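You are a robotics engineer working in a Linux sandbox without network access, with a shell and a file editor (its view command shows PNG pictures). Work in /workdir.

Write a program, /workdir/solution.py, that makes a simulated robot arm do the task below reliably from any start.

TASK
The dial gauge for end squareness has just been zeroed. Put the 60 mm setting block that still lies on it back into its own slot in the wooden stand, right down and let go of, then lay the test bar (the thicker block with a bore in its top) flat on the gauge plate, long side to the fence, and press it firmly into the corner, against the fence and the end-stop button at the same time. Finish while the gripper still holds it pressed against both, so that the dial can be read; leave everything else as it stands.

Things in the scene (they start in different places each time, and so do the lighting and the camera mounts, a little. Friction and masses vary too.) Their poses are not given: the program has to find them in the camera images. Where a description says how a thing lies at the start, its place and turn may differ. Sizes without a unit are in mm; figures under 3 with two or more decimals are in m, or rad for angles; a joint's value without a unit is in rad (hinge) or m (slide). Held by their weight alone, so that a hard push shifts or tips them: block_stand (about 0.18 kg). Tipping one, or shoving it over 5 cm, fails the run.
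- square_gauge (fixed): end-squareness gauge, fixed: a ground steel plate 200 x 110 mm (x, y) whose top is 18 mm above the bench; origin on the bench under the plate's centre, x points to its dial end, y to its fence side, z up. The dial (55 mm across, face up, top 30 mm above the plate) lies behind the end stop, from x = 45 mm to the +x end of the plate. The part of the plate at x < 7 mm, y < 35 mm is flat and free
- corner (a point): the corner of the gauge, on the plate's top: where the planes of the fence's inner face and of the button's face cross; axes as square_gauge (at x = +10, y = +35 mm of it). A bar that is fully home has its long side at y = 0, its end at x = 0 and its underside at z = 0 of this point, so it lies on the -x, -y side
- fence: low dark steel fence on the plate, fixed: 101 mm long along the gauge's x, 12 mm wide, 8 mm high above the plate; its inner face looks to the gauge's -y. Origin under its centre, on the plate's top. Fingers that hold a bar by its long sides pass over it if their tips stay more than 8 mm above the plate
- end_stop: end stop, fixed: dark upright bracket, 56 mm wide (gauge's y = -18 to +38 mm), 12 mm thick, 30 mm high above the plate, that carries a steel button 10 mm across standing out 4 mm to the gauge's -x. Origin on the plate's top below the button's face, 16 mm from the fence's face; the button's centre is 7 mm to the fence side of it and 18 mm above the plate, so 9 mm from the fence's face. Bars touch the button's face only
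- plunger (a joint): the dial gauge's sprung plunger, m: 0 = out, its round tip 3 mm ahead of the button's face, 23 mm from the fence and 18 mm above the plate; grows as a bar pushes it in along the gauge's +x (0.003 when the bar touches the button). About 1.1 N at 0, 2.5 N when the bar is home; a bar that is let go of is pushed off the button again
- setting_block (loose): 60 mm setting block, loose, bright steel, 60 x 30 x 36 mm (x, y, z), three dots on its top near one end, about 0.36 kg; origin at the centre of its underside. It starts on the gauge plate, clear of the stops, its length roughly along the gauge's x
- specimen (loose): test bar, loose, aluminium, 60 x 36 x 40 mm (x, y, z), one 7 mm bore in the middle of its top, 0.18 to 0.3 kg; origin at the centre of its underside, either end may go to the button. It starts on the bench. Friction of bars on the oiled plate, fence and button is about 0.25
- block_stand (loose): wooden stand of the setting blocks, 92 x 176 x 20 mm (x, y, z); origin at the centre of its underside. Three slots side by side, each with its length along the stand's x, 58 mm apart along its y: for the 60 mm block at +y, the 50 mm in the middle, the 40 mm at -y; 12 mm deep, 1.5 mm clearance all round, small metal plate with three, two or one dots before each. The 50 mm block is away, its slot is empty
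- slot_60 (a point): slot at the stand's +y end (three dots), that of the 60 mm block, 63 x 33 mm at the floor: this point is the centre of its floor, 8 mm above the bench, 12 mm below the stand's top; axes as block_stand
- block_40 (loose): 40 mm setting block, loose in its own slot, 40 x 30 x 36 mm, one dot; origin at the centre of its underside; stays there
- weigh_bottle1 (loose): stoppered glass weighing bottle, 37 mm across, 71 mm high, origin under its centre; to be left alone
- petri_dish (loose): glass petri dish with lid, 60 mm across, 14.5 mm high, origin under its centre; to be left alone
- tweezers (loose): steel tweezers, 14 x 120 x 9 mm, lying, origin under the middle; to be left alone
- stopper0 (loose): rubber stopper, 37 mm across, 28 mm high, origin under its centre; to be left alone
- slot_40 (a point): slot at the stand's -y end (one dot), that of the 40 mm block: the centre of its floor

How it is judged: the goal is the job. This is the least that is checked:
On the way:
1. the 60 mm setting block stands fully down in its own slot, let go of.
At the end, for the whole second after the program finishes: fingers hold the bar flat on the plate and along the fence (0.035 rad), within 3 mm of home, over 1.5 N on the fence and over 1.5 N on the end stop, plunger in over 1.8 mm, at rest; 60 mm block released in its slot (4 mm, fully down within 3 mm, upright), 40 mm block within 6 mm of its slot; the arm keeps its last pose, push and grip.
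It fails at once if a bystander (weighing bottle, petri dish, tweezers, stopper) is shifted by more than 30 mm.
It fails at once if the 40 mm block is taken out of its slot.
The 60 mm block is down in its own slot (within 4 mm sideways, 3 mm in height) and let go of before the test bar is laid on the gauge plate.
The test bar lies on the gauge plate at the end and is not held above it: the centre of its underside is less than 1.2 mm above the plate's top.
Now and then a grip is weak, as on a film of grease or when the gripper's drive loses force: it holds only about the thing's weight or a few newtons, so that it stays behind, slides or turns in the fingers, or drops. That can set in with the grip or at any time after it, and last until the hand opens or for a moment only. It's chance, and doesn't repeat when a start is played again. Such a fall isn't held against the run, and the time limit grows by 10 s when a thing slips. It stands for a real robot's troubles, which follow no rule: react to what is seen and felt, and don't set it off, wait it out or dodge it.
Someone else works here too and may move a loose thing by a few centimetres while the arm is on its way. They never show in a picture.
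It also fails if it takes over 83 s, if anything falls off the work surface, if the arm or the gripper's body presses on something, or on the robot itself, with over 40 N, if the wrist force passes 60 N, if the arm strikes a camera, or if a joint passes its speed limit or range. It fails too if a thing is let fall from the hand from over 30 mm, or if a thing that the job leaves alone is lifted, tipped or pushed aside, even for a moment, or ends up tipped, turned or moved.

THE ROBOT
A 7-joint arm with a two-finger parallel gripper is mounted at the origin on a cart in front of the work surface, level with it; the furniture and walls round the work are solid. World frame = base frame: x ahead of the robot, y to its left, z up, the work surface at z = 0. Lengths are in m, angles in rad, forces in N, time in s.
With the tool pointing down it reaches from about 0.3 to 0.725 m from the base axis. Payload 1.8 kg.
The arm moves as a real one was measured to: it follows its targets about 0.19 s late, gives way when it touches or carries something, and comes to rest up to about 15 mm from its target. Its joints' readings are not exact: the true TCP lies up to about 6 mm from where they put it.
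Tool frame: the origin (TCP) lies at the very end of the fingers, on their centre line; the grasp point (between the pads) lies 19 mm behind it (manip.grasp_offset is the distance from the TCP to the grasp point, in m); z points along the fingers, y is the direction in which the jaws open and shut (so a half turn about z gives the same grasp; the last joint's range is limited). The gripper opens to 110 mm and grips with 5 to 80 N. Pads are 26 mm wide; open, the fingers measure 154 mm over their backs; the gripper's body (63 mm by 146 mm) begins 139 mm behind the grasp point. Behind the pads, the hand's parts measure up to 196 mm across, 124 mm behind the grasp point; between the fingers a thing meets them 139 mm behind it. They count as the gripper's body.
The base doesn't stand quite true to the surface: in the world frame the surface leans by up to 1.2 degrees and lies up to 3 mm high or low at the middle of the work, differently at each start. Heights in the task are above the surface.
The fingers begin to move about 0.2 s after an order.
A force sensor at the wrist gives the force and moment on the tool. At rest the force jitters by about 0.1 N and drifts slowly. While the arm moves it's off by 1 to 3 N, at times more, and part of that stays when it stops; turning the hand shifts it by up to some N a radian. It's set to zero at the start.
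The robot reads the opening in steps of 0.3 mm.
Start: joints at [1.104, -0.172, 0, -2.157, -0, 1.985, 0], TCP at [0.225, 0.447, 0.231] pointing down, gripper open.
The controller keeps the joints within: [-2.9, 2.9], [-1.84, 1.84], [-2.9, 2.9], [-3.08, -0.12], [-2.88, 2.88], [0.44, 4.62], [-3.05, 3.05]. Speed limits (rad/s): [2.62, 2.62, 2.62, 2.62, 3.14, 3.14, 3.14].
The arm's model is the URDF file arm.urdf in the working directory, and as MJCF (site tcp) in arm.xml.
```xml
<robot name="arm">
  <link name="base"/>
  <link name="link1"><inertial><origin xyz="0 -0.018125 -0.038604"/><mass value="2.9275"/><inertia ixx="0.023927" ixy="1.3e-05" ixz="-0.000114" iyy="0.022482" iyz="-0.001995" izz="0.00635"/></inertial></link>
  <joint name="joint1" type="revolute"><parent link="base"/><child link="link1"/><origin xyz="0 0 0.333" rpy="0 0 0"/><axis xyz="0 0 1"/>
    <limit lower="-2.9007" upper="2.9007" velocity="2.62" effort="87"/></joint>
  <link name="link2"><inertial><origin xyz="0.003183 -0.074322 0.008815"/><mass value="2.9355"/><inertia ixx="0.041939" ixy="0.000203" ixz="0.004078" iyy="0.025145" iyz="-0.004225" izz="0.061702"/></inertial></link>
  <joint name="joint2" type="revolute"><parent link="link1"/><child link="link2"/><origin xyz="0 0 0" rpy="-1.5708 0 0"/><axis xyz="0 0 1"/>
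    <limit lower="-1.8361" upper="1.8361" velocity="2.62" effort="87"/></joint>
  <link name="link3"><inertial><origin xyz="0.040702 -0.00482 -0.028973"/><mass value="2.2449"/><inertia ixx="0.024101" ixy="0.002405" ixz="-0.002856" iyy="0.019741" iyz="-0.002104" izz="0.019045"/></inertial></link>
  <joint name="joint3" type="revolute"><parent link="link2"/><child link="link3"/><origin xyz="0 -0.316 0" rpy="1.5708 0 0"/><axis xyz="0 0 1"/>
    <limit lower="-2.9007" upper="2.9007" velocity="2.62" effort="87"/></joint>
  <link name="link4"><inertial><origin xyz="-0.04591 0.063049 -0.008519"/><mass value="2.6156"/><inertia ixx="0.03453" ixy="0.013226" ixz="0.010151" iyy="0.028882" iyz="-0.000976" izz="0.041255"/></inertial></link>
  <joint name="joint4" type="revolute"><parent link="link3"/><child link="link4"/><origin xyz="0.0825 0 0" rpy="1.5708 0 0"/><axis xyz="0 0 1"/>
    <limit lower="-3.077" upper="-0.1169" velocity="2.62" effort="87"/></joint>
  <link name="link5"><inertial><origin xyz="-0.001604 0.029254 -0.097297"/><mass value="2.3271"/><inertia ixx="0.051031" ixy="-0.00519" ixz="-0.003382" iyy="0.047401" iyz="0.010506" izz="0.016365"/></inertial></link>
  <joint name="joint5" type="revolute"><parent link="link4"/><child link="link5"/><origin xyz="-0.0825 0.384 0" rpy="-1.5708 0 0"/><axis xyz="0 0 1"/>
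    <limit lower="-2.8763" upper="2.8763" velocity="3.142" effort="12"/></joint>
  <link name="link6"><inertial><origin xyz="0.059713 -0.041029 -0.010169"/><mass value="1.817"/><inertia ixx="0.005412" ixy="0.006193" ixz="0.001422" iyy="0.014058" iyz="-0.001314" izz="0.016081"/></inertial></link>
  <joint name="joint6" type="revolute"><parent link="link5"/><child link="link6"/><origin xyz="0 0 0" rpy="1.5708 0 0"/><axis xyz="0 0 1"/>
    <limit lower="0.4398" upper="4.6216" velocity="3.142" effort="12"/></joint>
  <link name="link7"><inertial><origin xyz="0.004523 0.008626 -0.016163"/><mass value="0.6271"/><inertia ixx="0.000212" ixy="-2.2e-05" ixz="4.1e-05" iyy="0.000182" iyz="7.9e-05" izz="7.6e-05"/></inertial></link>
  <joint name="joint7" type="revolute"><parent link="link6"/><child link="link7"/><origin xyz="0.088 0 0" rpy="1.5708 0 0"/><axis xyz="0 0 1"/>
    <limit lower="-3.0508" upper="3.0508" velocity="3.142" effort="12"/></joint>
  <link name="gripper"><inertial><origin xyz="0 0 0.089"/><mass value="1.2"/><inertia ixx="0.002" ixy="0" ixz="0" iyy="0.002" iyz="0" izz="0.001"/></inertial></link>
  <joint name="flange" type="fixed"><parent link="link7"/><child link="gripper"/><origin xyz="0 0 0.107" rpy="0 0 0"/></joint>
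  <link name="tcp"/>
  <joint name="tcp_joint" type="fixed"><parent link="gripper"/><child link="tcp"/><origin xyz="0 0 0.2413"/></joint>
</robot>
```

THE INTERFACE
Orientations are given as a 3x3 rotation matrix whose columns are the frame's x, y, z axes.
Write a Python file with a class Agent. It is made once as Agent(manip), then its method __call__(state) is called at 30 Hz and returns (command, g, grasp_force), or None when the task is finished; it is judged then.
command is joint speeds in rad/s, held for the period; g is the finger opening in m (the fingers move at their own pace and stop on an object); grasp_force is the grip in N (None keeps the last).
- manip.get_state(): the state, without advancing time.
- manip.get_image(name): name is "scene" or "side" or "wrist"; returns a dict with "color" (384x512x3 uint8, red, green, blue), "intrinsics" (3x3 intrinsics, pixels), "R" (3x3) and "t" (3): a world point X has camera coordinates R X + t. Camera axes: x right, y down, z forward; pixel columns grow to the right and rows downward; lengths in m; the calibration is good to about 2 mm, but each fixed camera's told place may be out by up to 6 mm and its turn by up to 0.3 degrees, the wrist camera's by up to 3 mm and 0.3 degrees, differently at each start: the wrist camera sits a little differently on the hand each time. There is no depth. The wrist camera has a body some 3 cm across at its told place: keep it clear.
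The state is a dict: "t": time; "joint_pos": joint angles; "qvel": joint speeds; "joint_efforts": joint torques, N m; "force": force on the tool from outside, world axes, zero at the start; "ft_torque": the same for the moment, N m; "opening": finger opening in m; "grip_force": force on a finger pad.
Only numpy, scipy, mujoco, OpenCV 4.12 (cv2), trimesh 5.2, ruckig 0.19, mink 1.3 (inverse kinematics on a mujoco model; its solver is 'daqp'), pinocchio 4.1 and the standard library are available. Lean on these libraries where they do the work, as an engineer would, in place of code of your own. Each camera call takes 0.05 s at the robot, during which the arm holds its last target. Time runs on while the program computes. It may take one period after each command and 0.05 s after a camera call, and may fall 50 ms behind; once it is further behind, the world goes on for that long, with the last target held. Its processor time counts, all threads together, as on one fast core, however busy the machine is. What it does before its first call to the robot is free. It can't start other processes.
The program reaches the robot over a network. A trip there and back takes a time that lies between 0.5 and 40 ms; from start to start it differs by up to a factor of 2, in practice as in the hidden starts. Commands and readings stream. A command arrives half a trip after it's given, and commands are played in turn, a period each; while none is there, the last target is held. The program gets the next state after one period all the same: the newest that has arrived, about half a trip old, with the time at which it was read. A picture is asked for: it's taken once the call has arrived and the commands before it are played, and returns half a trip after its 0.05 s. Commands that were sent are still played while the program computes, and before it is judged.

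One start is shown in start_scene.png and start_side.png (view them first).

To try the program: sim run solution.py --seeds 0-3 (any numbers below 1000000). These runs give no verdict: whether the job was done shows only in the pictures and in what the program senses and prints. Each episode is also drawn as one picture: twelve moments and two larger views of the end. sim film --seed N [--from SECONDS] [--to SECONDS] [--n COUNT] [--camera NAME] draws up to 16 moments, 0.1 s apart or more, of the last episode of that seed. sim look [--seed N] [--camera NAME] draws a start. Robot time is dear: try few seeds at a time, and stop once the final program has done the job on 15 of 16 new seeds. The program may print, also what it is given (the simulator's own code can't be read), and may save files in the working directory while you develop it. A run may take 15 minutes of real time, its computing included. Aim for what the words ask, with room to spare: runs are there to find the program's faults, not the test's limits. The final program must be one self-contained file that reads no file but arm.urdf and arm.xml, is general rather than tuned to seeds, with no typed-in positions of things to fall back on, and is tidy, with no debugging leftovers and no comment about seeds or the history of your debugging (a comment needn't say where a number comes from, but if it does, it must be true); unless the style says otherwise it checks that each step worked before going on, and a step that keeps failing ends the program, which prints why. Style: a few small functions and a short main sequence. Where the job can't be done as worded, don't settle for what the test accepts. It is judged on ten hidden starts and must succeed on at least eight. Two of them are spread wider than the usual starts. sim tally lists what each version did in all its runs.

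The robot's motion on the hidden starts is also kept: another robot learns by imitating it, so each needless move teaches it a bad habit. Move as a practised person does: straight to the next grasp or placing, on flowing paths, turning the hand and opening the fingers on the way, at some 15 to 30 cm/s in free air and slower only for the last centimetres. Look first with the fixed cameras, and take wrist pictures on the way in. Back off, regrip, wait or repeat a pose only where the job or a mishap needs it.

View /workdir/start_scene.png

View /workdir/start_side.png

```bash
cd /workdir; ls -la; cat arm.xml; sim --help; sim run --help; sim look --help; sim film --help; nproc; python3 -V
```

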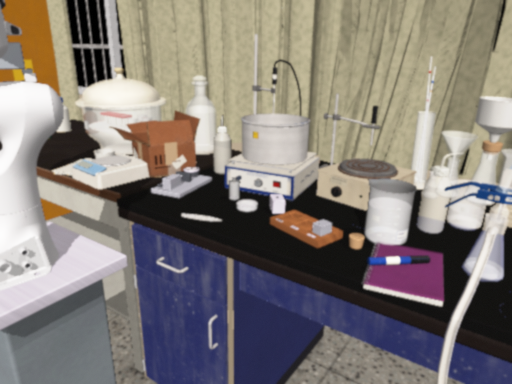

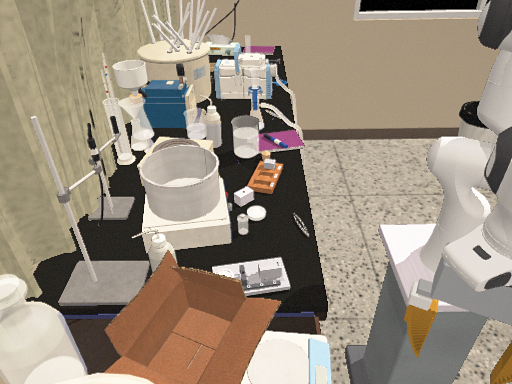

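```text
total 616
drwxr-xr-x  3 agent agent   4096 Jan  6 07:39 .
drwxr-xr-x 23 root  root    4096 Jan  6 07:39 ..
-rw-r--r--  1 agent agent   3548 Jan  1  1970 arm.urdf
-rw-r--r--  1 agent agent   2518 Jan  1  1970 arm.xml
drwxr-xr-x  2 agent agent   4096 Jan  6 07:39 pics
-rw-r--r--  1 agent agent 262477 Jan  1  1970 start_scene.png
-rw-r--r--  1 agent agent 343422 Jan  1  1970 start_side.png
<mujoco model="arm">
  <compiler angle="radian" eulerseq="XYZ"/>
  <worldbody>
    <body name="link1" pos="0 0 0.333" euler="0 0 0">
      <joint name="joint1" axis="0 0 1" range="-2.9007 2.9007" armature="0.17"/>
      <inertial pos="0 -0.018125 -0.038604" mass="2.9275" fullinertia="0.023927 0.022482 0.00635 1.3e-05 -0.000114 -0.001995"/>
      <body name="link2" pos="0 0 0" euler="-1.5708 0 0">
        <joint name="joint2" axis="0 0 1" range="-1.8361 1.8361" armature="0.142"/>
        <inertial pos="0.003183 -0.074322 0.008815" mass="2.9355" fullinertia="0.041939 0.025145 0.061702 0.000203 0.004078 -0.004225"/>
        <body name="link3" pos="0 -0.316 0" euler="1.5708 0 0">
          <joint name="joint3" axis="0 0 1" range="-2.9007 2.9007" armature="0.112"/>
          <inertial pos="0.040702 -0.00482 -0.028973" mass="2.2449" fullinertia="0.024101 0.019741 0.019045 0.002405 -0.002856 -0.002104"/>
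          <body name="link4" pos="0.0825 0 0" euler="1.5708 0 0">
            <joint name="joint4" axis="0 0 1" range="-3.077 -0.1169" armature="0.115"/>
            <inertial pos="-0.04591 0.063049 -0.008519" mass="2.6156" fullinertia="0.03453 0.028882 0.041255 0.013226 0.010151 -0.000976"/>
            <body name="link5" pos="-0.0825 0.384 0" euler="-1.5708 0 0">
              <joint name="joint5" axis="0 0 1" range="-2.8763 2.8763" armature="0.0456"/>
              <inertial pos="-0.001604 0.029254 -0.097297" mass="2.3271" fullinertia="0.051031 0.047401 0.016365 -0.00519 -0.003382 0.010506"/>
              <body name="link6" pos="0 0 0" euler="1.5708 0 0">
                <joint name="joint6" axis="0 0 1" range="0.4398 4.6216" armature="0.0421"/>
                <inertial pos="0.059713 -0.041029 -0.010169" mass="1.817" fullinertia="0.005412 0.014058 0.016081 0.006193 0.001422 -0.001314"/>
                <body name="link7" pos="0.088 0 0" euler="1.5708 0 0">
                  <joint name="joint7" axis="0 0 1" range="-3.0508 3.0508" armature="0.0293"/>
                  <inertial pos="0.004523 0.008626 -0.016163" mass="0.6271" fullinertia="0.000212 0.000182 7.6e-05 -2.2e-05 4.1e-05 7.9e-05"/>
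                  <body name="gripper" pos="0 0 0.107" euler="0 0 0">
                    <inertial pos="0 0 0.089" mass="1.2" diaginertia="0.002 0.002 0.001"/>
                    <site name="tcp" pos="0 0 0.2413"/>
                  </body>
                </body>
              </body>
            </body>
          </body>
        </body>
      </body>
    </body>
  </worldbody>
</mujoco>usage: sim [-h] {run,look,film,tally} ...

positional arguments:
  {run,look,film,tally}

options:
  -h, --help            show this help message and exit
usage: sim run [-h] [--seeds SEEDS] [--film] program

positional arguments:
  program

options:
  -h, --help     show this help message and exit
  --seeds SEEDS
  --film
usage: sim look [-h] [--seed SEED] [--camera CAMERA]

options:
  -h, --help       show this help message and exit
  --seed SEED
  --camera CAMERA
usage: sim film [-h] [--seed SEED] [--from START] [--to STOP] [--n N]
                [--camera CAMERA]

options:
  -h, --help       show this help message and exit
  --seed SEED
  --from START
  --to STOP
  --n N
  --camera CAMERA
4
Python 3.13.15
```

```bash
cd /workdir; for s in 0 1; do sim look --seed $s; done; sim look --seed 0 --camera wrist; ls -la pics; sim tally; python3 -c "import matplotlib, PIL; print('ok')"; pip list 2>/dev/null
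```

```text
picture: /workdir/pics/look_1.png
picture: /workdir/pics/look_2.png
picture: /workdir/pics/look_3.png
total 748
drwxr-xr-x 2 agent agent   4096 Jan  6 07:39 .
drwxr-xr-x 3 agent agent   4096 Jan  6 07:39 ..
-rw-r--r-- 1 agent agent 249043 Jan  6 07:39 look_1.png
-rw-r--r-- 1 agent agent 257212 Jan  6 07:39 look_2.png
-rw-r--r-- 1 agent agent 247597 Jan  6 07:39 look_3.png
no runs yet
Traceback (most recent call last):
  File "<string>", line 1, in <module>
    import matplotlib, PIL; print('ok')
    ^^^^^^^^^^^^^^^^^^^^^^
ModuleNotFoundError: No module named 'matplotlib'
```

View /workdir/pics/look_1.png

View /workdir/pics/look_2.png

View /workdir/pics/look_3.png

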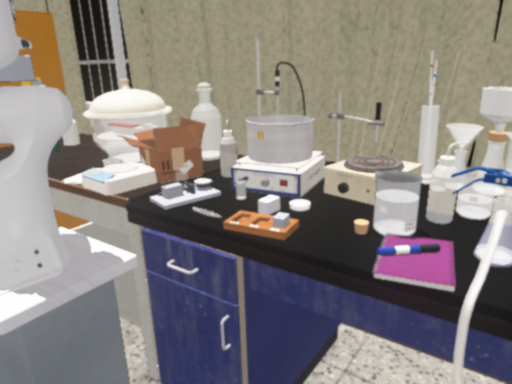

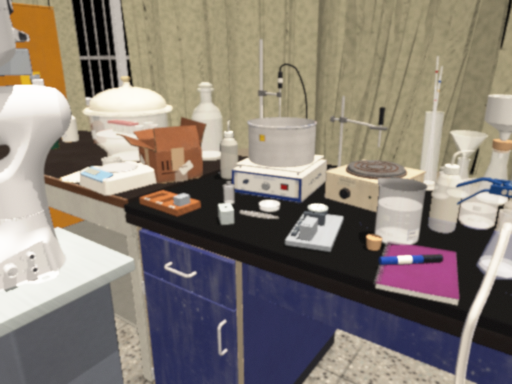

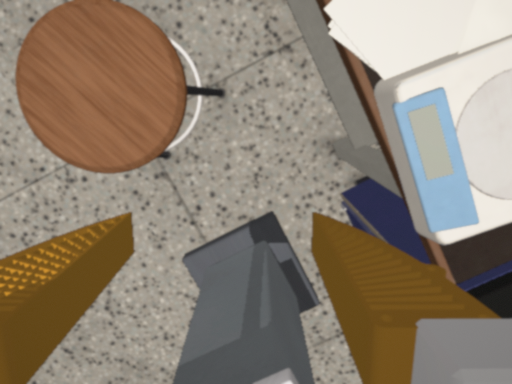

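```bash
cd /workdir; mkdir -p dev data; cat > dev/probe.py <<'E'
import numpy as np, pickle, os, time
class Agent:
    def __init__(s, manip):
        s.m=manip
        print([a for a in dir(manip) if not a.startswith('_')], manip.grasp_offset)
    def __call__(s, st):
        d={n:s.m.get_image(n) for n in ('scene','side','wrist')}
        d['state']=st
        k=len([f for f in os.listdir('/workdir/data') if f.startswith('start')])
        pickle.dump(d,open('/workdir/data/start%03d.pkl'%k,'wb'))
        np.set_printoptions(precision=4,suppress=True)
        if k<2:
            print(st)
            for n in ('scene','side','wrist'):
                c=d[n]; print(n,c.keys(),c['intrinsics'],c['R'],-c['R'].T@c['t'])
        return None
E
time sim run dev/probe.py --seeds 0-11; ls data pics
```

```text
seed 0: ran (1.45 s)
  peaks (forces smoothed over 0.04 s; joint_speed as a share of its limit): {'wrist_N': 0.04, 'joint_speed': 0.0}
  printed:
    ['MotionError', 'get_image', 'get_state', 'grasp_offset'] 0.0189
    {'t': 0.0, 'joint_pos': array([ 1.104 , -0.1728, -0.0001, -2.157 ,  0.    ,  1.9852,  0.    ]), 'qvel': array([-0.0017, -0.0007, -0.0008,  0.0004,  0.0008,  0.0024,  0.0004]), 'joint_efforts': array([ -0.186 , -27.1189,  -0.3117,  25.0024,   0.7222,   2.6284,
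            -0.0048]), 'force': array([0., 0., 0.]), 'ft_torque': array([-0.0015, -0.001 , -0.0022]), 'grip_force': 0.0, 'opening': 0.110467}
    scene dict_keys(['color', 'intrinsics', 'R', 't']) [[398.9877   0.     259.1349]
     [  0.     398.9877 194.852 ]
     [  0.       0.       1.    ]] [[ 0.5684 -0.8218 -0.0405]
     [-0.2795 -0.1465 -0.9489]
     [ 0.7738  0.5506 -0.313 ]] [-0.3647 -0.8829  0.4159]
    side dict_keys(['color', 'intrinsics', 'R', 't']) [[396.9634   0.     253.6337]
     [  0.     396.9634 194.3417]
     [  0.       0.       1.    ]] [[-0.9999  0.0085 -0.0094]
     [ 0.0127  0.608  -0.7938]
     [-0.001  -0.7939 -0.608 ]] [0.5318 0.8091 0.865 ]
    wrist dict_keys(['color', 'intrinsics', 'R', 't']) [[374.6821   0.     255.6674]
     [  0.     374.6821 191.4887]
     [  0.       0.       1.    ]] [[ 0.8927 -0.4506  0.0013]
     [-0.4394 -0.87    0.2237]
     [-0.0997 -0.2003 -0.9747]] [0.2781 0.5026 0.4527]
seed 1: ran (1.46 s)
  peaks (forces smoothed over 0.04 s; joint_speed as a share of its limit): {'wrist_N': 0.04, 'joint_speed': 0.0}
  printed:
    ['MotionError', 'get_image', 'get_state', 'grasp_offset'] 0.0189
    {'t': 0.0, 'joint_pos': array([ 1.104 , -0.1728, -0.    , -2.1569,  0.    ,  1.9852, -0.    ]), 'qvel': array([-0.0012, -0.0004,  0.0016,  0.0012,  0.0009,  0.0012,  0.0006]), 'joint_efforts': array([ -0.4413, -26.5293,  -0.5982,  25.1779,   0.7585,   2.7032,
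            -0.0055]), 'force': array([0., 0., 0.]), 'ft_torque': array([ 0.0022, -0.0051,  0.0015]), 'grip_force': 0.0, 'opening': 0.110467}
    scene dict_keys(['color', 'intrinsics', 'R', 't']) [[398.9877   0.     259.1349]
     [  0.     398.9877 194.852 ]
     [  0.       0.       1.    ]] [[ 0.5741 -0.8187 -0.0128]
     [-0.2794 -0.1812 -0.9429]
     [ 0.7696  0.545  -0.3327]] [-0.3416 -0.8594  0.4381]
    side dict_keys(['color', 'intrinsics', 'R', 't']) [[396.9634   0.     253.6337]
     [  0.     396.9634 194.3417]
     [  0.       0.       1.    ]] [[-0.9996  0.0245  0.0105]
     [ 0.0066  0.6093 -0.7929]
     [-0.0259 -0.7926 -0.6092]] [0.5636 0.8246 0.8723]
    wrist dict_keys(['color', 'intrinsics', 'R', 't']) [[374.6821   0.     255.6674]
     [  0.     374.6821 191.4887]
     [  0.       0.       1.    ]] [[ 0.8928 -0.4505  0.0013]
     [-0.4393 -0.87    0.2237]
     [-0.0997 -0.2003 -0.9747]] [0.278  0.5026 0.4527]
seed 2: ran (1.46 s)
  peaks (forces smoothed over 0.04 s; joint_speed as a share of its limit): {'wrist_N': 0.03, 'joint_speed': 0.0}
  printed:
    ['MotionError', 'get_image', 'get_state', 'grasp_offset'] 0.0189
seed 3: ran (1.45 s)
  peaks (forces smoothed over 0.04 s; joint_speed as a share of its limit): {'wrist_N': 0.05, 'joint_speed': 0.0}
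  printed:
    ['MotionError', 'get_image', 'get_state', 'grasp_offset'] 0.0189
seed 4: ran (1.45 s)
  peaks (forces smoothed over 0.04 s; joint_speed as a share of its limit): {'wrist_N': 0.04, 'joint_speed': 0.0}
  printed:
    ['MotionError', 'get_image', 'get_state', 'grasp_offset'] 0.0189
seed 5: ran (1.45 s)
  peaks (forces smoothed over 0.04 s; joint_speed as a share of its limit): {'wrist_N': 0.06, 'joint_speed': 0.0}
  printed:
    ['MotionError', 'get_image', 'get_state', 'grasp_offset'] 0.0189
seed 6: ran (1.46 s)
  peaks (forces smoothed over 0.04 s; joint_speed as a share of its limit): {'wrist_N': 0.04, 'joint_speed': 0.0}
  printed:
    ['MotionError', 'get_image', 'get_state', 'grasp_offset'] 0.0189
seed 7: ran (1.45 s)
  peaks (forces smoothed over 0.04 s; joint_speed as a share of its limit): {'wrist_N': 0.04, 'joint_speed': 0.0}
  printed:
    ['MotionError', 'get_image', 'get_state', 'grasp_offset'] 0.0189
seed 8: ran (1.45 s)
  peaks (forces smoothed over 0.04 s; joint_speed as a share of its limit): {'wrist_N': 0.03, 'joint_speed': 0.0}
  printed:
    ['MotionError', 'get_image', 'get_state', 'grasp_offset'] 0.0189
seed 9: ran (1.46 s)
  peaks (forces smoothed over 0.04 s; joint_speed as a share of its limit): {'wrist_N': 0.05, 'joint_speed': 0.0}
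  printed:
    ['MotionError', 'get_image', 'get_state', 'grasp_offset'] 0.0189
seed 10: ran (1.46 s)
  peaks (forces smoothed over 0.04 s; joint_speed as a share of its limit): {'wrist_N': 0.04, 'joint_speed': 0.0}
  printed:
    ['MotionError', 'get_image', 'get_state', 'grasp_offset'] 0.0189
seed 11: ran (1.46 s)
  peaks (forces smoothed over 0.04 s; joint_speed as a share of its limit): {'wrist_N': 0.04, 'joint_speed': 0.0}
  printed:
    ['MotionError', 'get_image', 'get_state', 'grasp_offset'] 0.0189
12 run
data:
start000.pkl
start001.pkl
start002.pkl
start003.pkl
start004.pkl
start005.pkl
start006.pkl
start007.pkl
start008.pkl
start009.pkl
start010.pkl
start011.pkl

pics:
look_1.png
look_2.png
look_3.png

real	0m14.309s
user	0m0.026s
sys	0m0.018s
```

```bash
cd /workdir; cat > dev/rect.py <<'E'
import numpy as np, cv2, pickle, sys
def rect(c,z,x0=0.3,x1=0.85,y0=-0.45,y1=0.5,res=0.001):
    xs=np.arange(x1,x0,-res); ys=np.arange(y1,y0,-res)
    X,Y=np.meshgrid(xs,ys,indexing='ij')
    P=np.stack([X,Y,np.full_like(X,z)],-1)@c['R'].T+c['t']
    uv=P@c['intrinsics'].T; uv=(uv[...,:2]/uv[...,2:]).astype(np.float32)
    return cv2.remap(c['color'],uv[...,0],uv[...,1],cv2.INTER_CUBIC)[...,::-1].copy()
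if __name__=='__main__':
  for g in range(2):
    rows=[]
    for k in range(g*6,g*6+6):
        d=pickle.load(open('data/start%03d.pkl'%k,'rb'))
        im=rect(d['side'],0.018,res=0.00125)
        for x in np.arange(0.3,0.85,0.1): cv2.putText(im,'%.1f'%x,(0,int((0.85-x)/0.00125)),0,0.4,(0,255,0))
        for y in np.arange(-0.4,0.5,0.1): cv2.putText(im,'|%.1f'%y,(int((0.5-y)/0.00125),430),0,0.4,(0,255,0))
        rows.append(im)
    cv2.imwrite('pics/rect%d.png'%g,np.vstack([np.hstack(rows[i:i+2]) for i in (0,2,4)]))
  rows=[]
  for k in range(12):
    d=pickle.load(open('data/start%03d.pkl'%k,'rb'))
    rows.append(cv2.resize(d['scene']['color'][140:290,110:430,::-1],None,fx=2,fy=2,interpolation=cv2.INTER_CUBIC))
  cv2.imwrite('pics/sc.png',np.vstack([np.hstack(rows[i:i+3]) for i in (0,3,6,9)]))
E
python3 dev/rect.py
```

View /workdir/pics/rect0.png

View /workdir/pics/rect1.png

View /workdir/pics/sc.png

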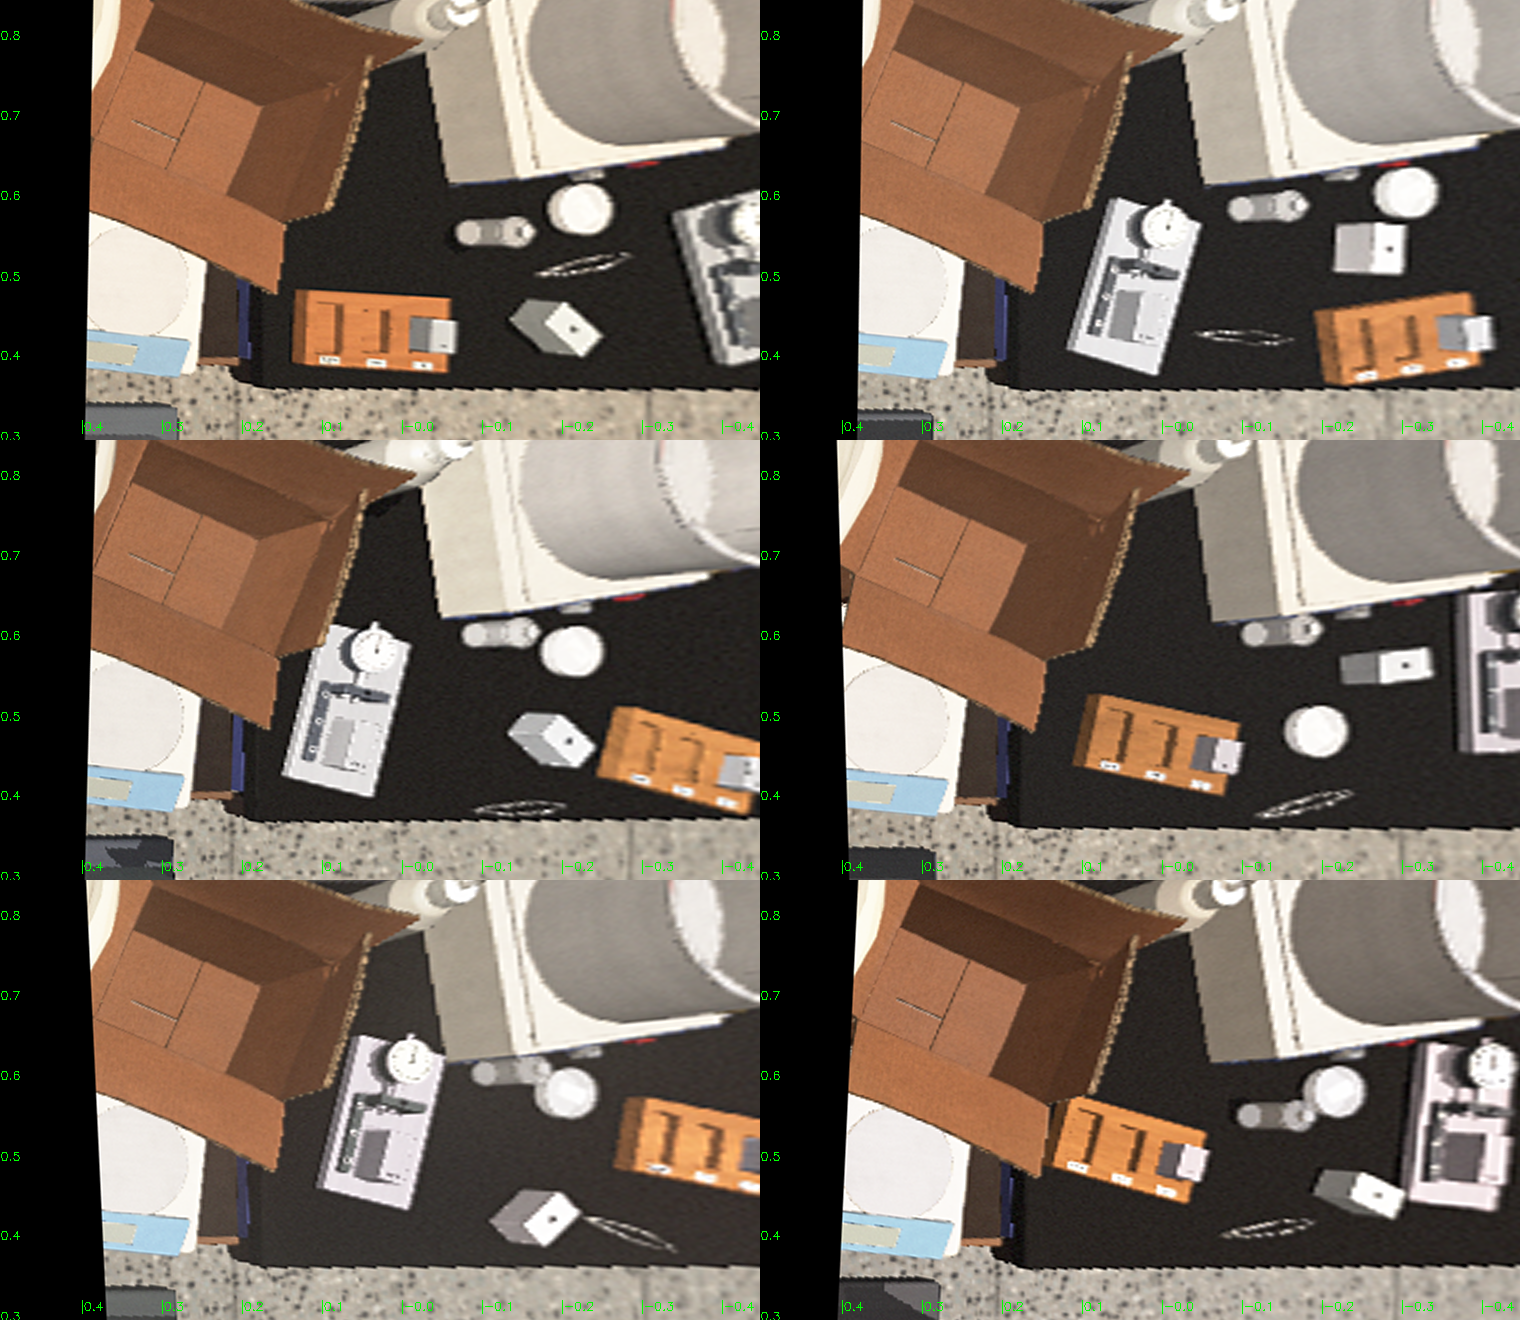

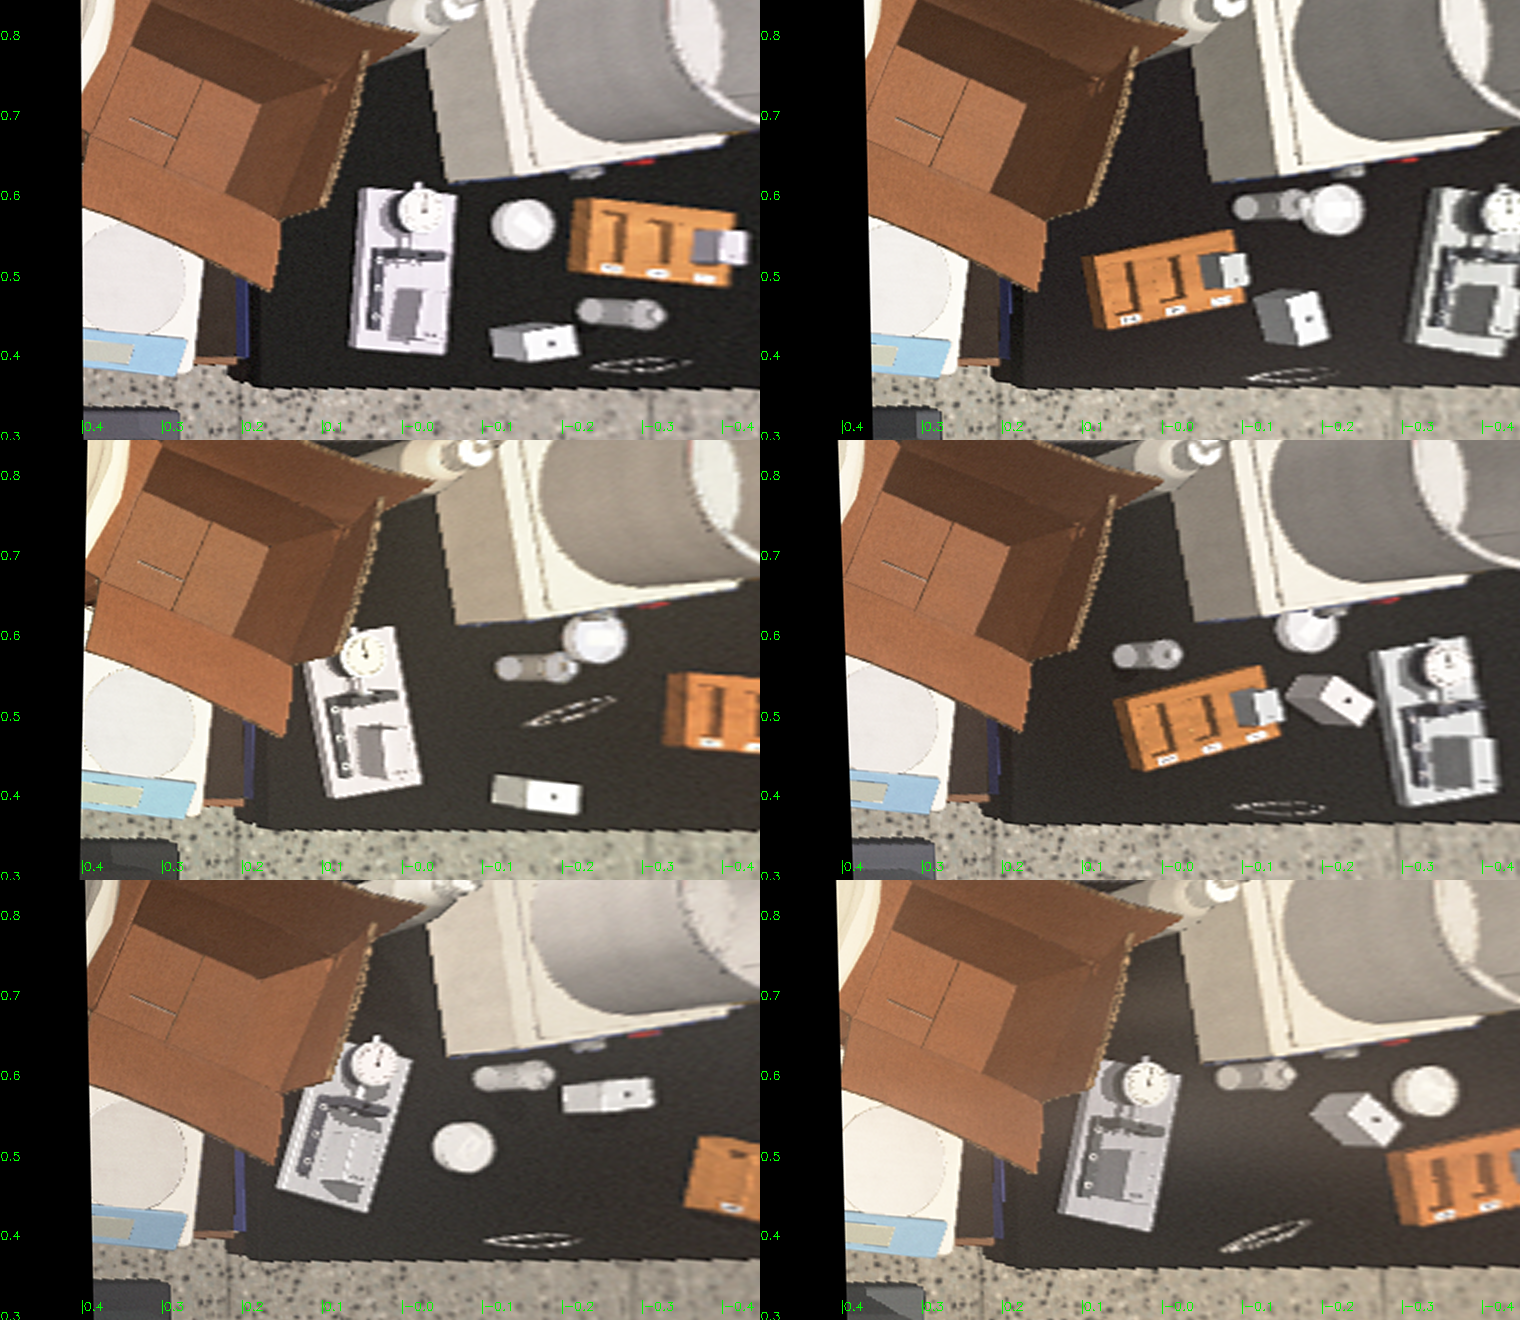

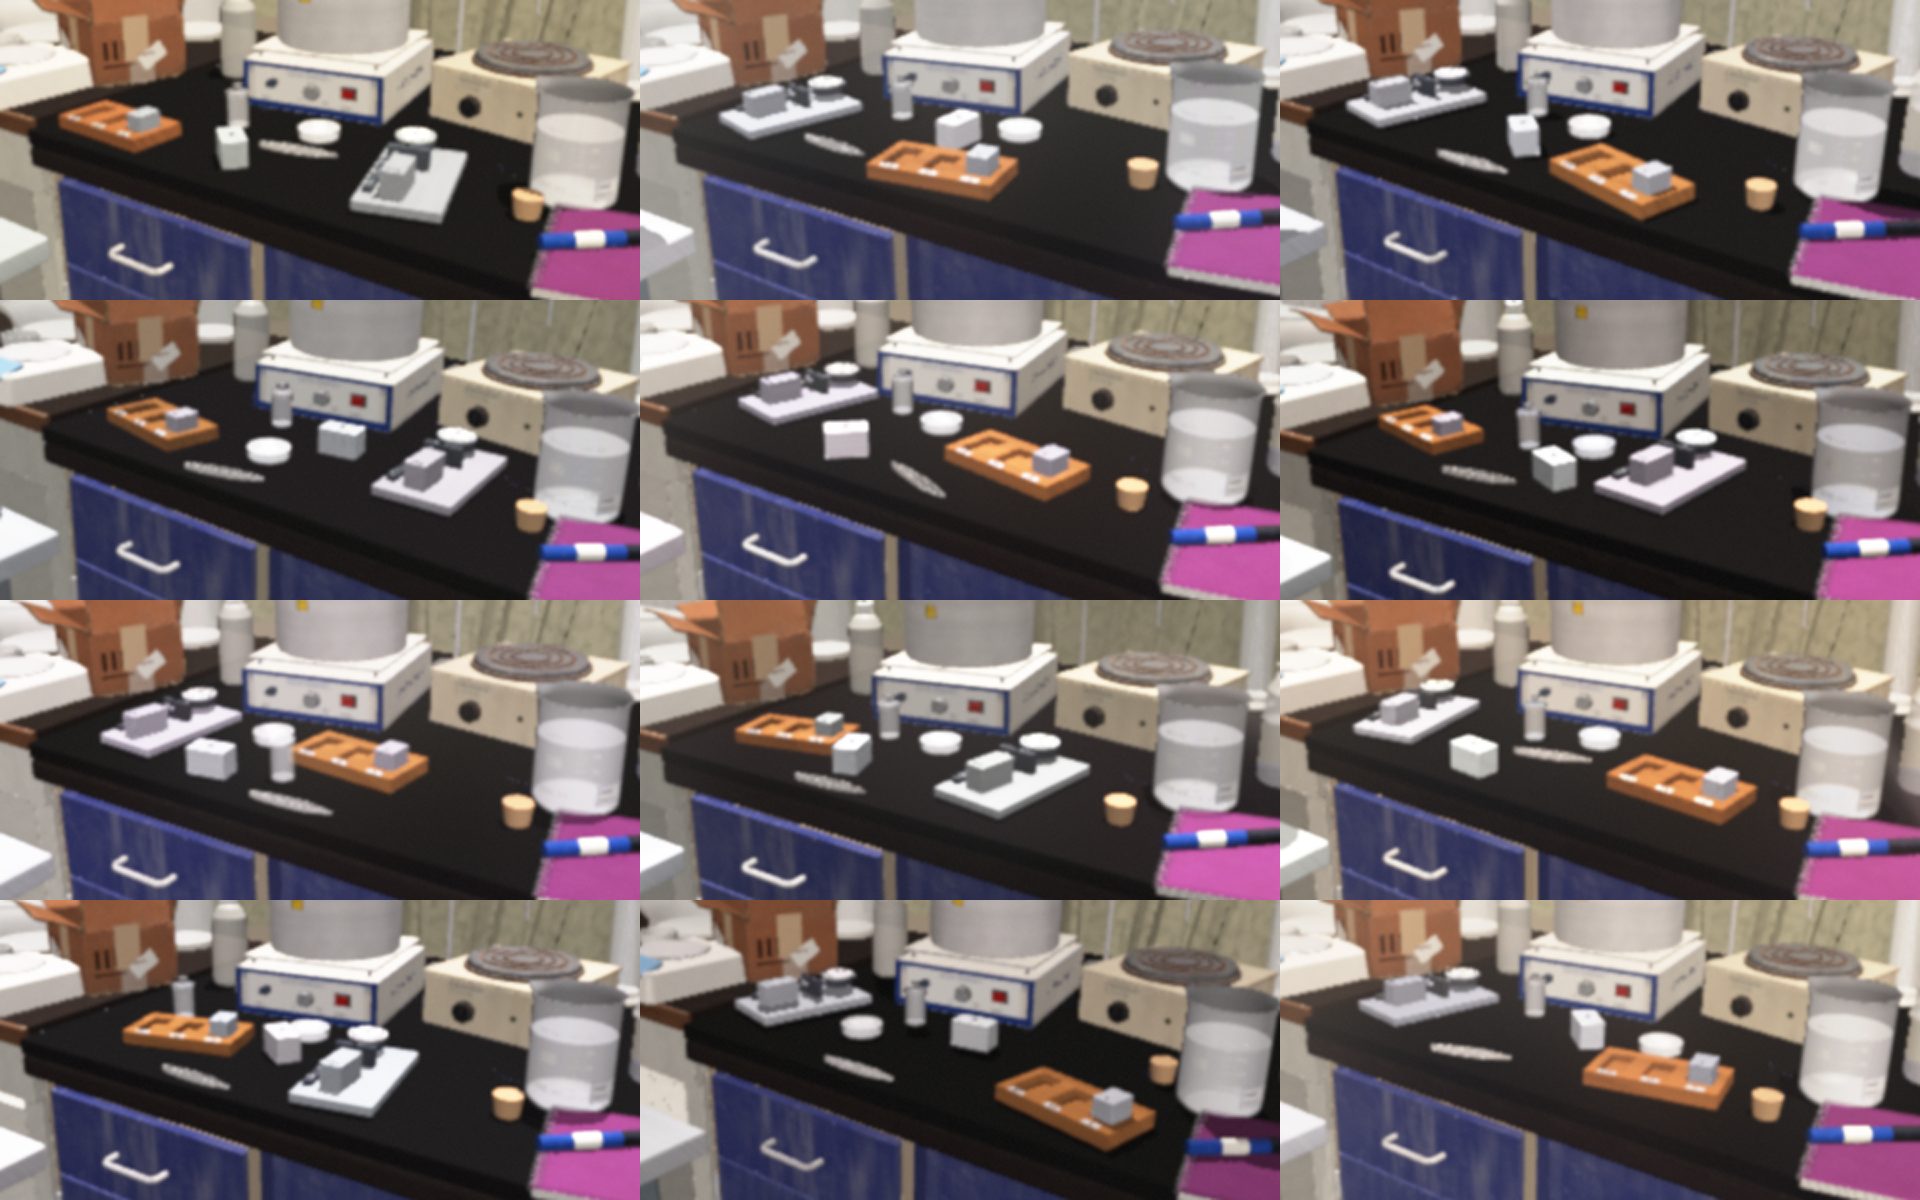

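```bash
cd /workdir; cat > dev/t.py <<'E'
import numpy as np, cv2, pickle
d=pickle.load(open('data/start001.pkl','rb'))
ims=[]
for n,(x0,y0,x1,y1) in (('side',(90,80,350,384)),('scene',(50,30,512,334))):
    im=cv2.resize(d[n]['color'][y0:y1,x0:x1,::-1],None,fx=2.7,fy=2.7,interpolation=cv2.INTER_CUBIC)
    for x in range((x0//20+1)*20,x1,20): cv2.putText(im,'|%d'%x,(int((x-x0+.5)*2.7)-2,12),0,0.4,(0,255,0))
    for y in range((y0//20+1)*20,y1,20): cv2.putText(im,'_%d'%y,(0,int((y-y0+.5)*2.7)),0,0.4,(0,255,0))
    ims.append(im)
cv2.imwrite('pics/t.png',np.hstack(ims))
E
python3 dev/t.py
```

View /workdir/pics/t.png

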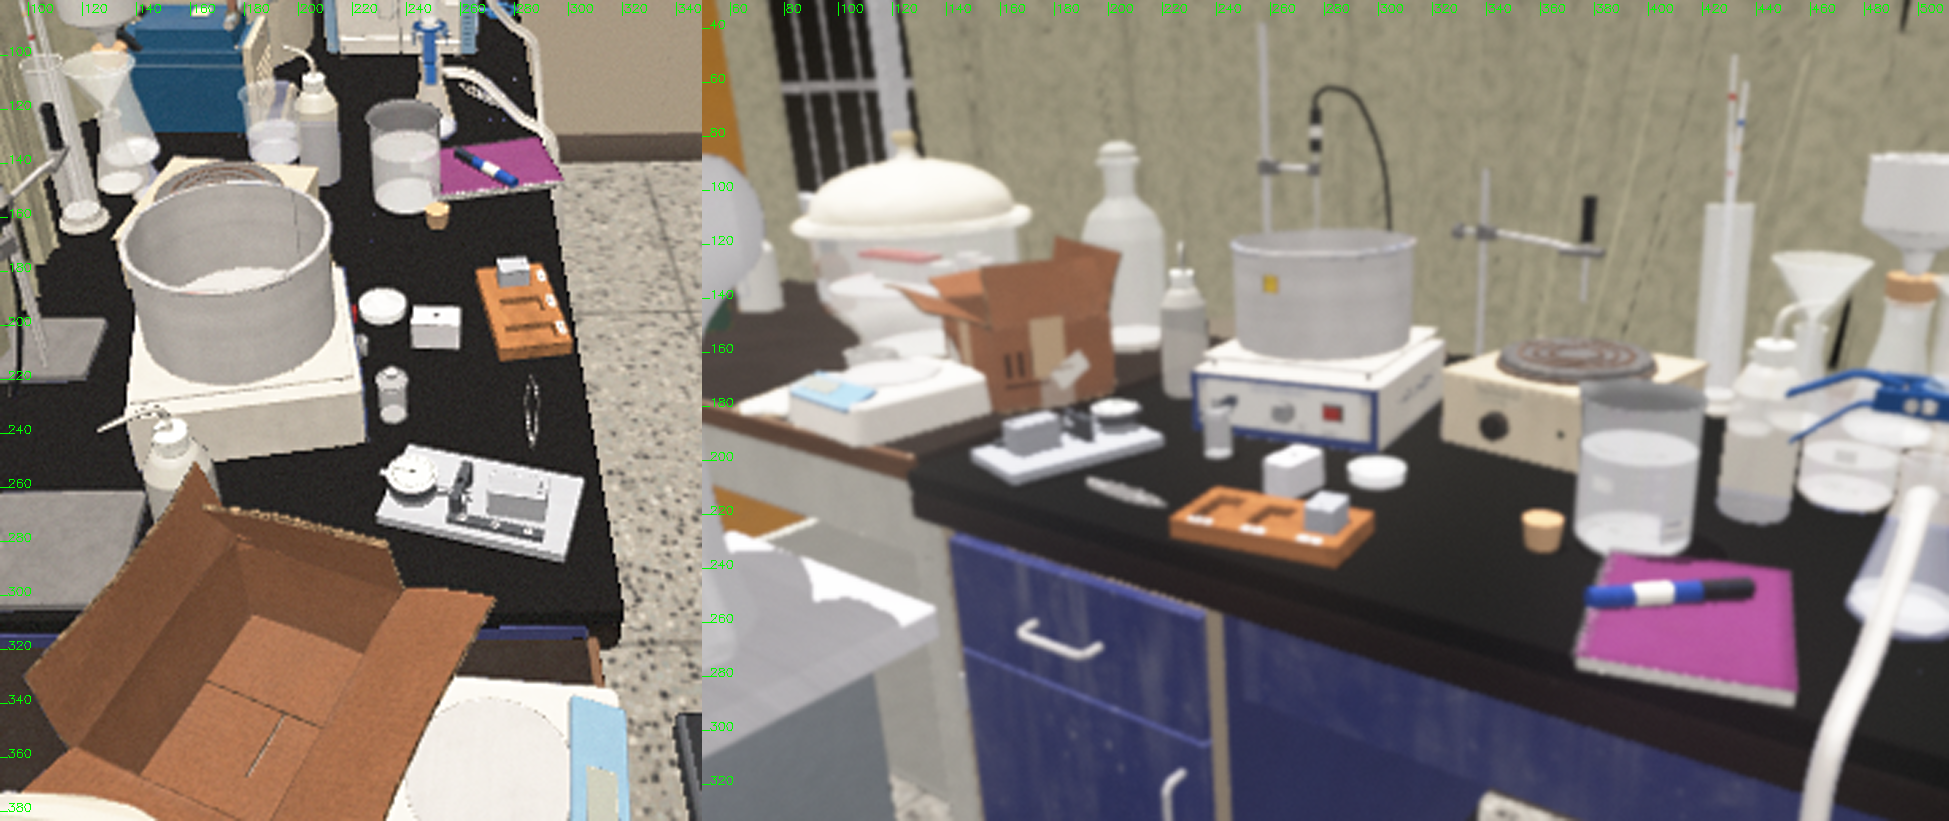

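```bash
cd /workdir; cat > dev/t.py <<'E'
import numpy as np, cv2, pickle
np.set_printoptions(precision=3,suppress=True)
d=pickle.load(open('data/start001.pkl','rb'))
P={n:d[n]['intrinsics']@np.c_[d[n]['R'],d[n]['t']] for n in ('side','scene')}
def tri(name,a,b):
    a=np.array([a[0]/2.7+90-.5,a[1]/2.7+80-.5]); b=np.array([(b[0]-702)/2.7+50-.5,b[1]/2.7+30-.5])
    X=cv2.triangulatePoints(P['side'],P['scene'],a[:,None],b[:,None])[:,0]; X/=X[3]
    print(name,X[:3],[(P[n]@X)[:2]/(P[n]@X)[2]-u for n,u in (('side',a),('scene',b))])
tri('flap near',(495,598),(935,284))
tri('flap right near',(388,541),(982,266))
tri('flap right far',(205,507),(1120,255))
tri('pot centre',(226,237),(1323,241))
tri('beaker',(403,115),(1642,393))
tri('stopper',(437,207),(1543,517))
tri('bar',(437,314),(1294,455))
tri('hotplate corner',(362,400),(1192,372))
tri('bottle',(392,372),(1218,405))
E
python3 dev/t.py
```

```text
flap near [0.51  0.276 0.189] [array([-7.842, -5.836]), array([-5.088,  2.786])]
flap right near [0.581 0.245 0.21 ] [array([-2.062, -1.952]), array([-1.362,  0.982])]
flap right far [0.75  0.172 0.192] [array([-6.088, -7.917]), array([-4.291,  4.084])]
pot centre [ 0.768 -0.167  0.231] [array([-1.28 , -2.763]), array([-1.464,  2.162])]
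beaker [ 0.587 -0.617  0.14 ] [array([-0.501, -1.247]), array([-1.112,  1.834])]
stopper [ 0.54  -0.547  0.024] [array([-0.621, -1.071]), array([-1.211,  1.504])]
bar [ 0.542 -0.267  0.04 ] [array([-0.962, -1.269]), array([-1.316,  1.297])]
hotplate corner [ 0.626 -0.06   0.087] [array([-1.967, -2.465]), array([-2.002,  1.875])]
bottle [ 0.593 -0.127  0.065] [array([-1.038, -1.301]), array([-1.165,  1.097])]
```

```bash
cd /workdir; cat > dev/hover.py <<'E'
import numpy as np, pickle, pinocchio as pin
from scipy.spatial.transform import Rotation as Rot
DT=1/30
class Agent:
    def __init__(s, manip):
        s.m=manip; s.model=pin.buildModelFromUrdf('arm.urdf'); s.d=s.model.createData(); s.f=s.model.getFrameId('tcp')
        s.gen=None; s.log=[]; s.pics=[]; s.g=0.11
    def fk(s,q):
        pin.framesForwardKinematics(s.model,s.d,q); T=s.d.oMf[s.f]; return T.translation.copy(),T.rotation.copy()
    def ik(s,q,p,R):
        for i in range(5):
            pp,RR=s.fk(q); J=pin.computeFrameJacobian(s.model,s.d,q,s.f,pin.LOCAL_WORLD_ALIGNED)
            e=np.r_[p-pp,pin.log3(R@RR.T)]; J=np.delete(J,2,1); q=q+np.insert(np.linalg.solve(J,e),2,0)
        return q
    def move(s,p,yaw,T,pics=0):
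        p0,y0=s.p,s.yaw; n=int(T*30)
        for i in range(1,n+1):
            u=i/n; u=u**3*(10-15*u+6*u*u)
            s.p=p0+(np.array(p)-p0)*u; s.yaw=y0+(yaw-y0)*u
            q=s.ik(s.q,s.p,Rot.from_euler('xz',[np.pi,s.yaw]).as_matrix()); v=(q-s.q)/DT; s.q=q
            yield v
            if pics and i%pics==0: s.pic()
    def wait(s,T):
        for i in range(int(T*30)): yield np.zeros(7)
    def pic(s,n='wrist'):
        c=s.m.get_image(n); c['name']=n; c['before']=s.st; c['after']=s.m.get_state(); s.pics.append(c)
    def main(s):
        s.q=s.st['joint_pos'].copy(); s.p,R=s.fk(s.q); s.yaw=np.arctan2(R[1,0],R[0,0]); print(s.p,R)
        s.pic('side'); s.pic('scene'); s.pic()
        s.g=0.06
        yield from s.move([0.43,0.05,0.2],-0.25,2.0,15); yield from s.wait(.7); s.pic()
        yield from s.move([0.44,0.05,0.085],-0.25,1.2,6); yield from s.wait(.7); s.pic(); s.pic('side'); s.pic('scene')
        for d in ([0.444,0.05,0.085],[0.444,0.054,0.085],[0.444,0.054,0.089],[0.44,0.05,0.085]):
            yield from s.move(d,-0.25,.4); yield from s.wait(.6); s.pic()
        yield from s.move([0.44,0.05,0.13],-0.25,.6); s.g=0.03
        yield from s.move([0.42,-0.245,0.12],0.15,1.8,9); yield from s.wait(.7); s.pic()
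        yield from s.move([0.42,-0.245,0.06],0.15,.8); yield from s.wait(.7); s.pic(); s.g=0.06
        yield from s.move([0.53,-0.265,0.16],0.0,1.2); yield from s.wait(.7); s.pic()
        yield from s.move([0.53,-0.265,0.08],0.0,.8); yield from s.wait(.7); s.pic(); s.pic('side'); s.pic('scene')
        yield from s.move([0.53,-0.2,0.2],0.0,1.0);
        yield from s.move([0.58,-0.17,0.26],0.0,.8); yield from s.wait(.5); s.pic()
    def __call__(s, st):
        s.st=st
        if s.gen is None: s.gen=s.main()
        v=next(s.gen,None)
        if v is None:
            pickle.dump(dict(log=s.log,pics=s.pics),open('/workdir/data/hover.pkl','wb')); return None
        s.log.append((st,s.q.copy(),s.g))
        return v,s.g,40
E
sim run dev/hover.py --seeds 0
```

```text
seed 0: ran (21.93 s)
  peaks (forces smoothed over 0.04 s; joint_speed as a share of its limit): {'wrist_N': 2.3, 'joint_speed': 0.36}
  printed:
    [0.22508487 0.44658231 0.23158851] [[ 4.50092397e-01  8.92981871e-01  4.60575556e-04]
     [ 8.92981358e-01 -4.50092633e-01  9.56941961e-04]
     [ 1.06183349e-03 -1.94269158e-05 -9.99999436e-01]]
seed 0 drawn, picture: /workdir/pics/film_13_0.png
1 run
```

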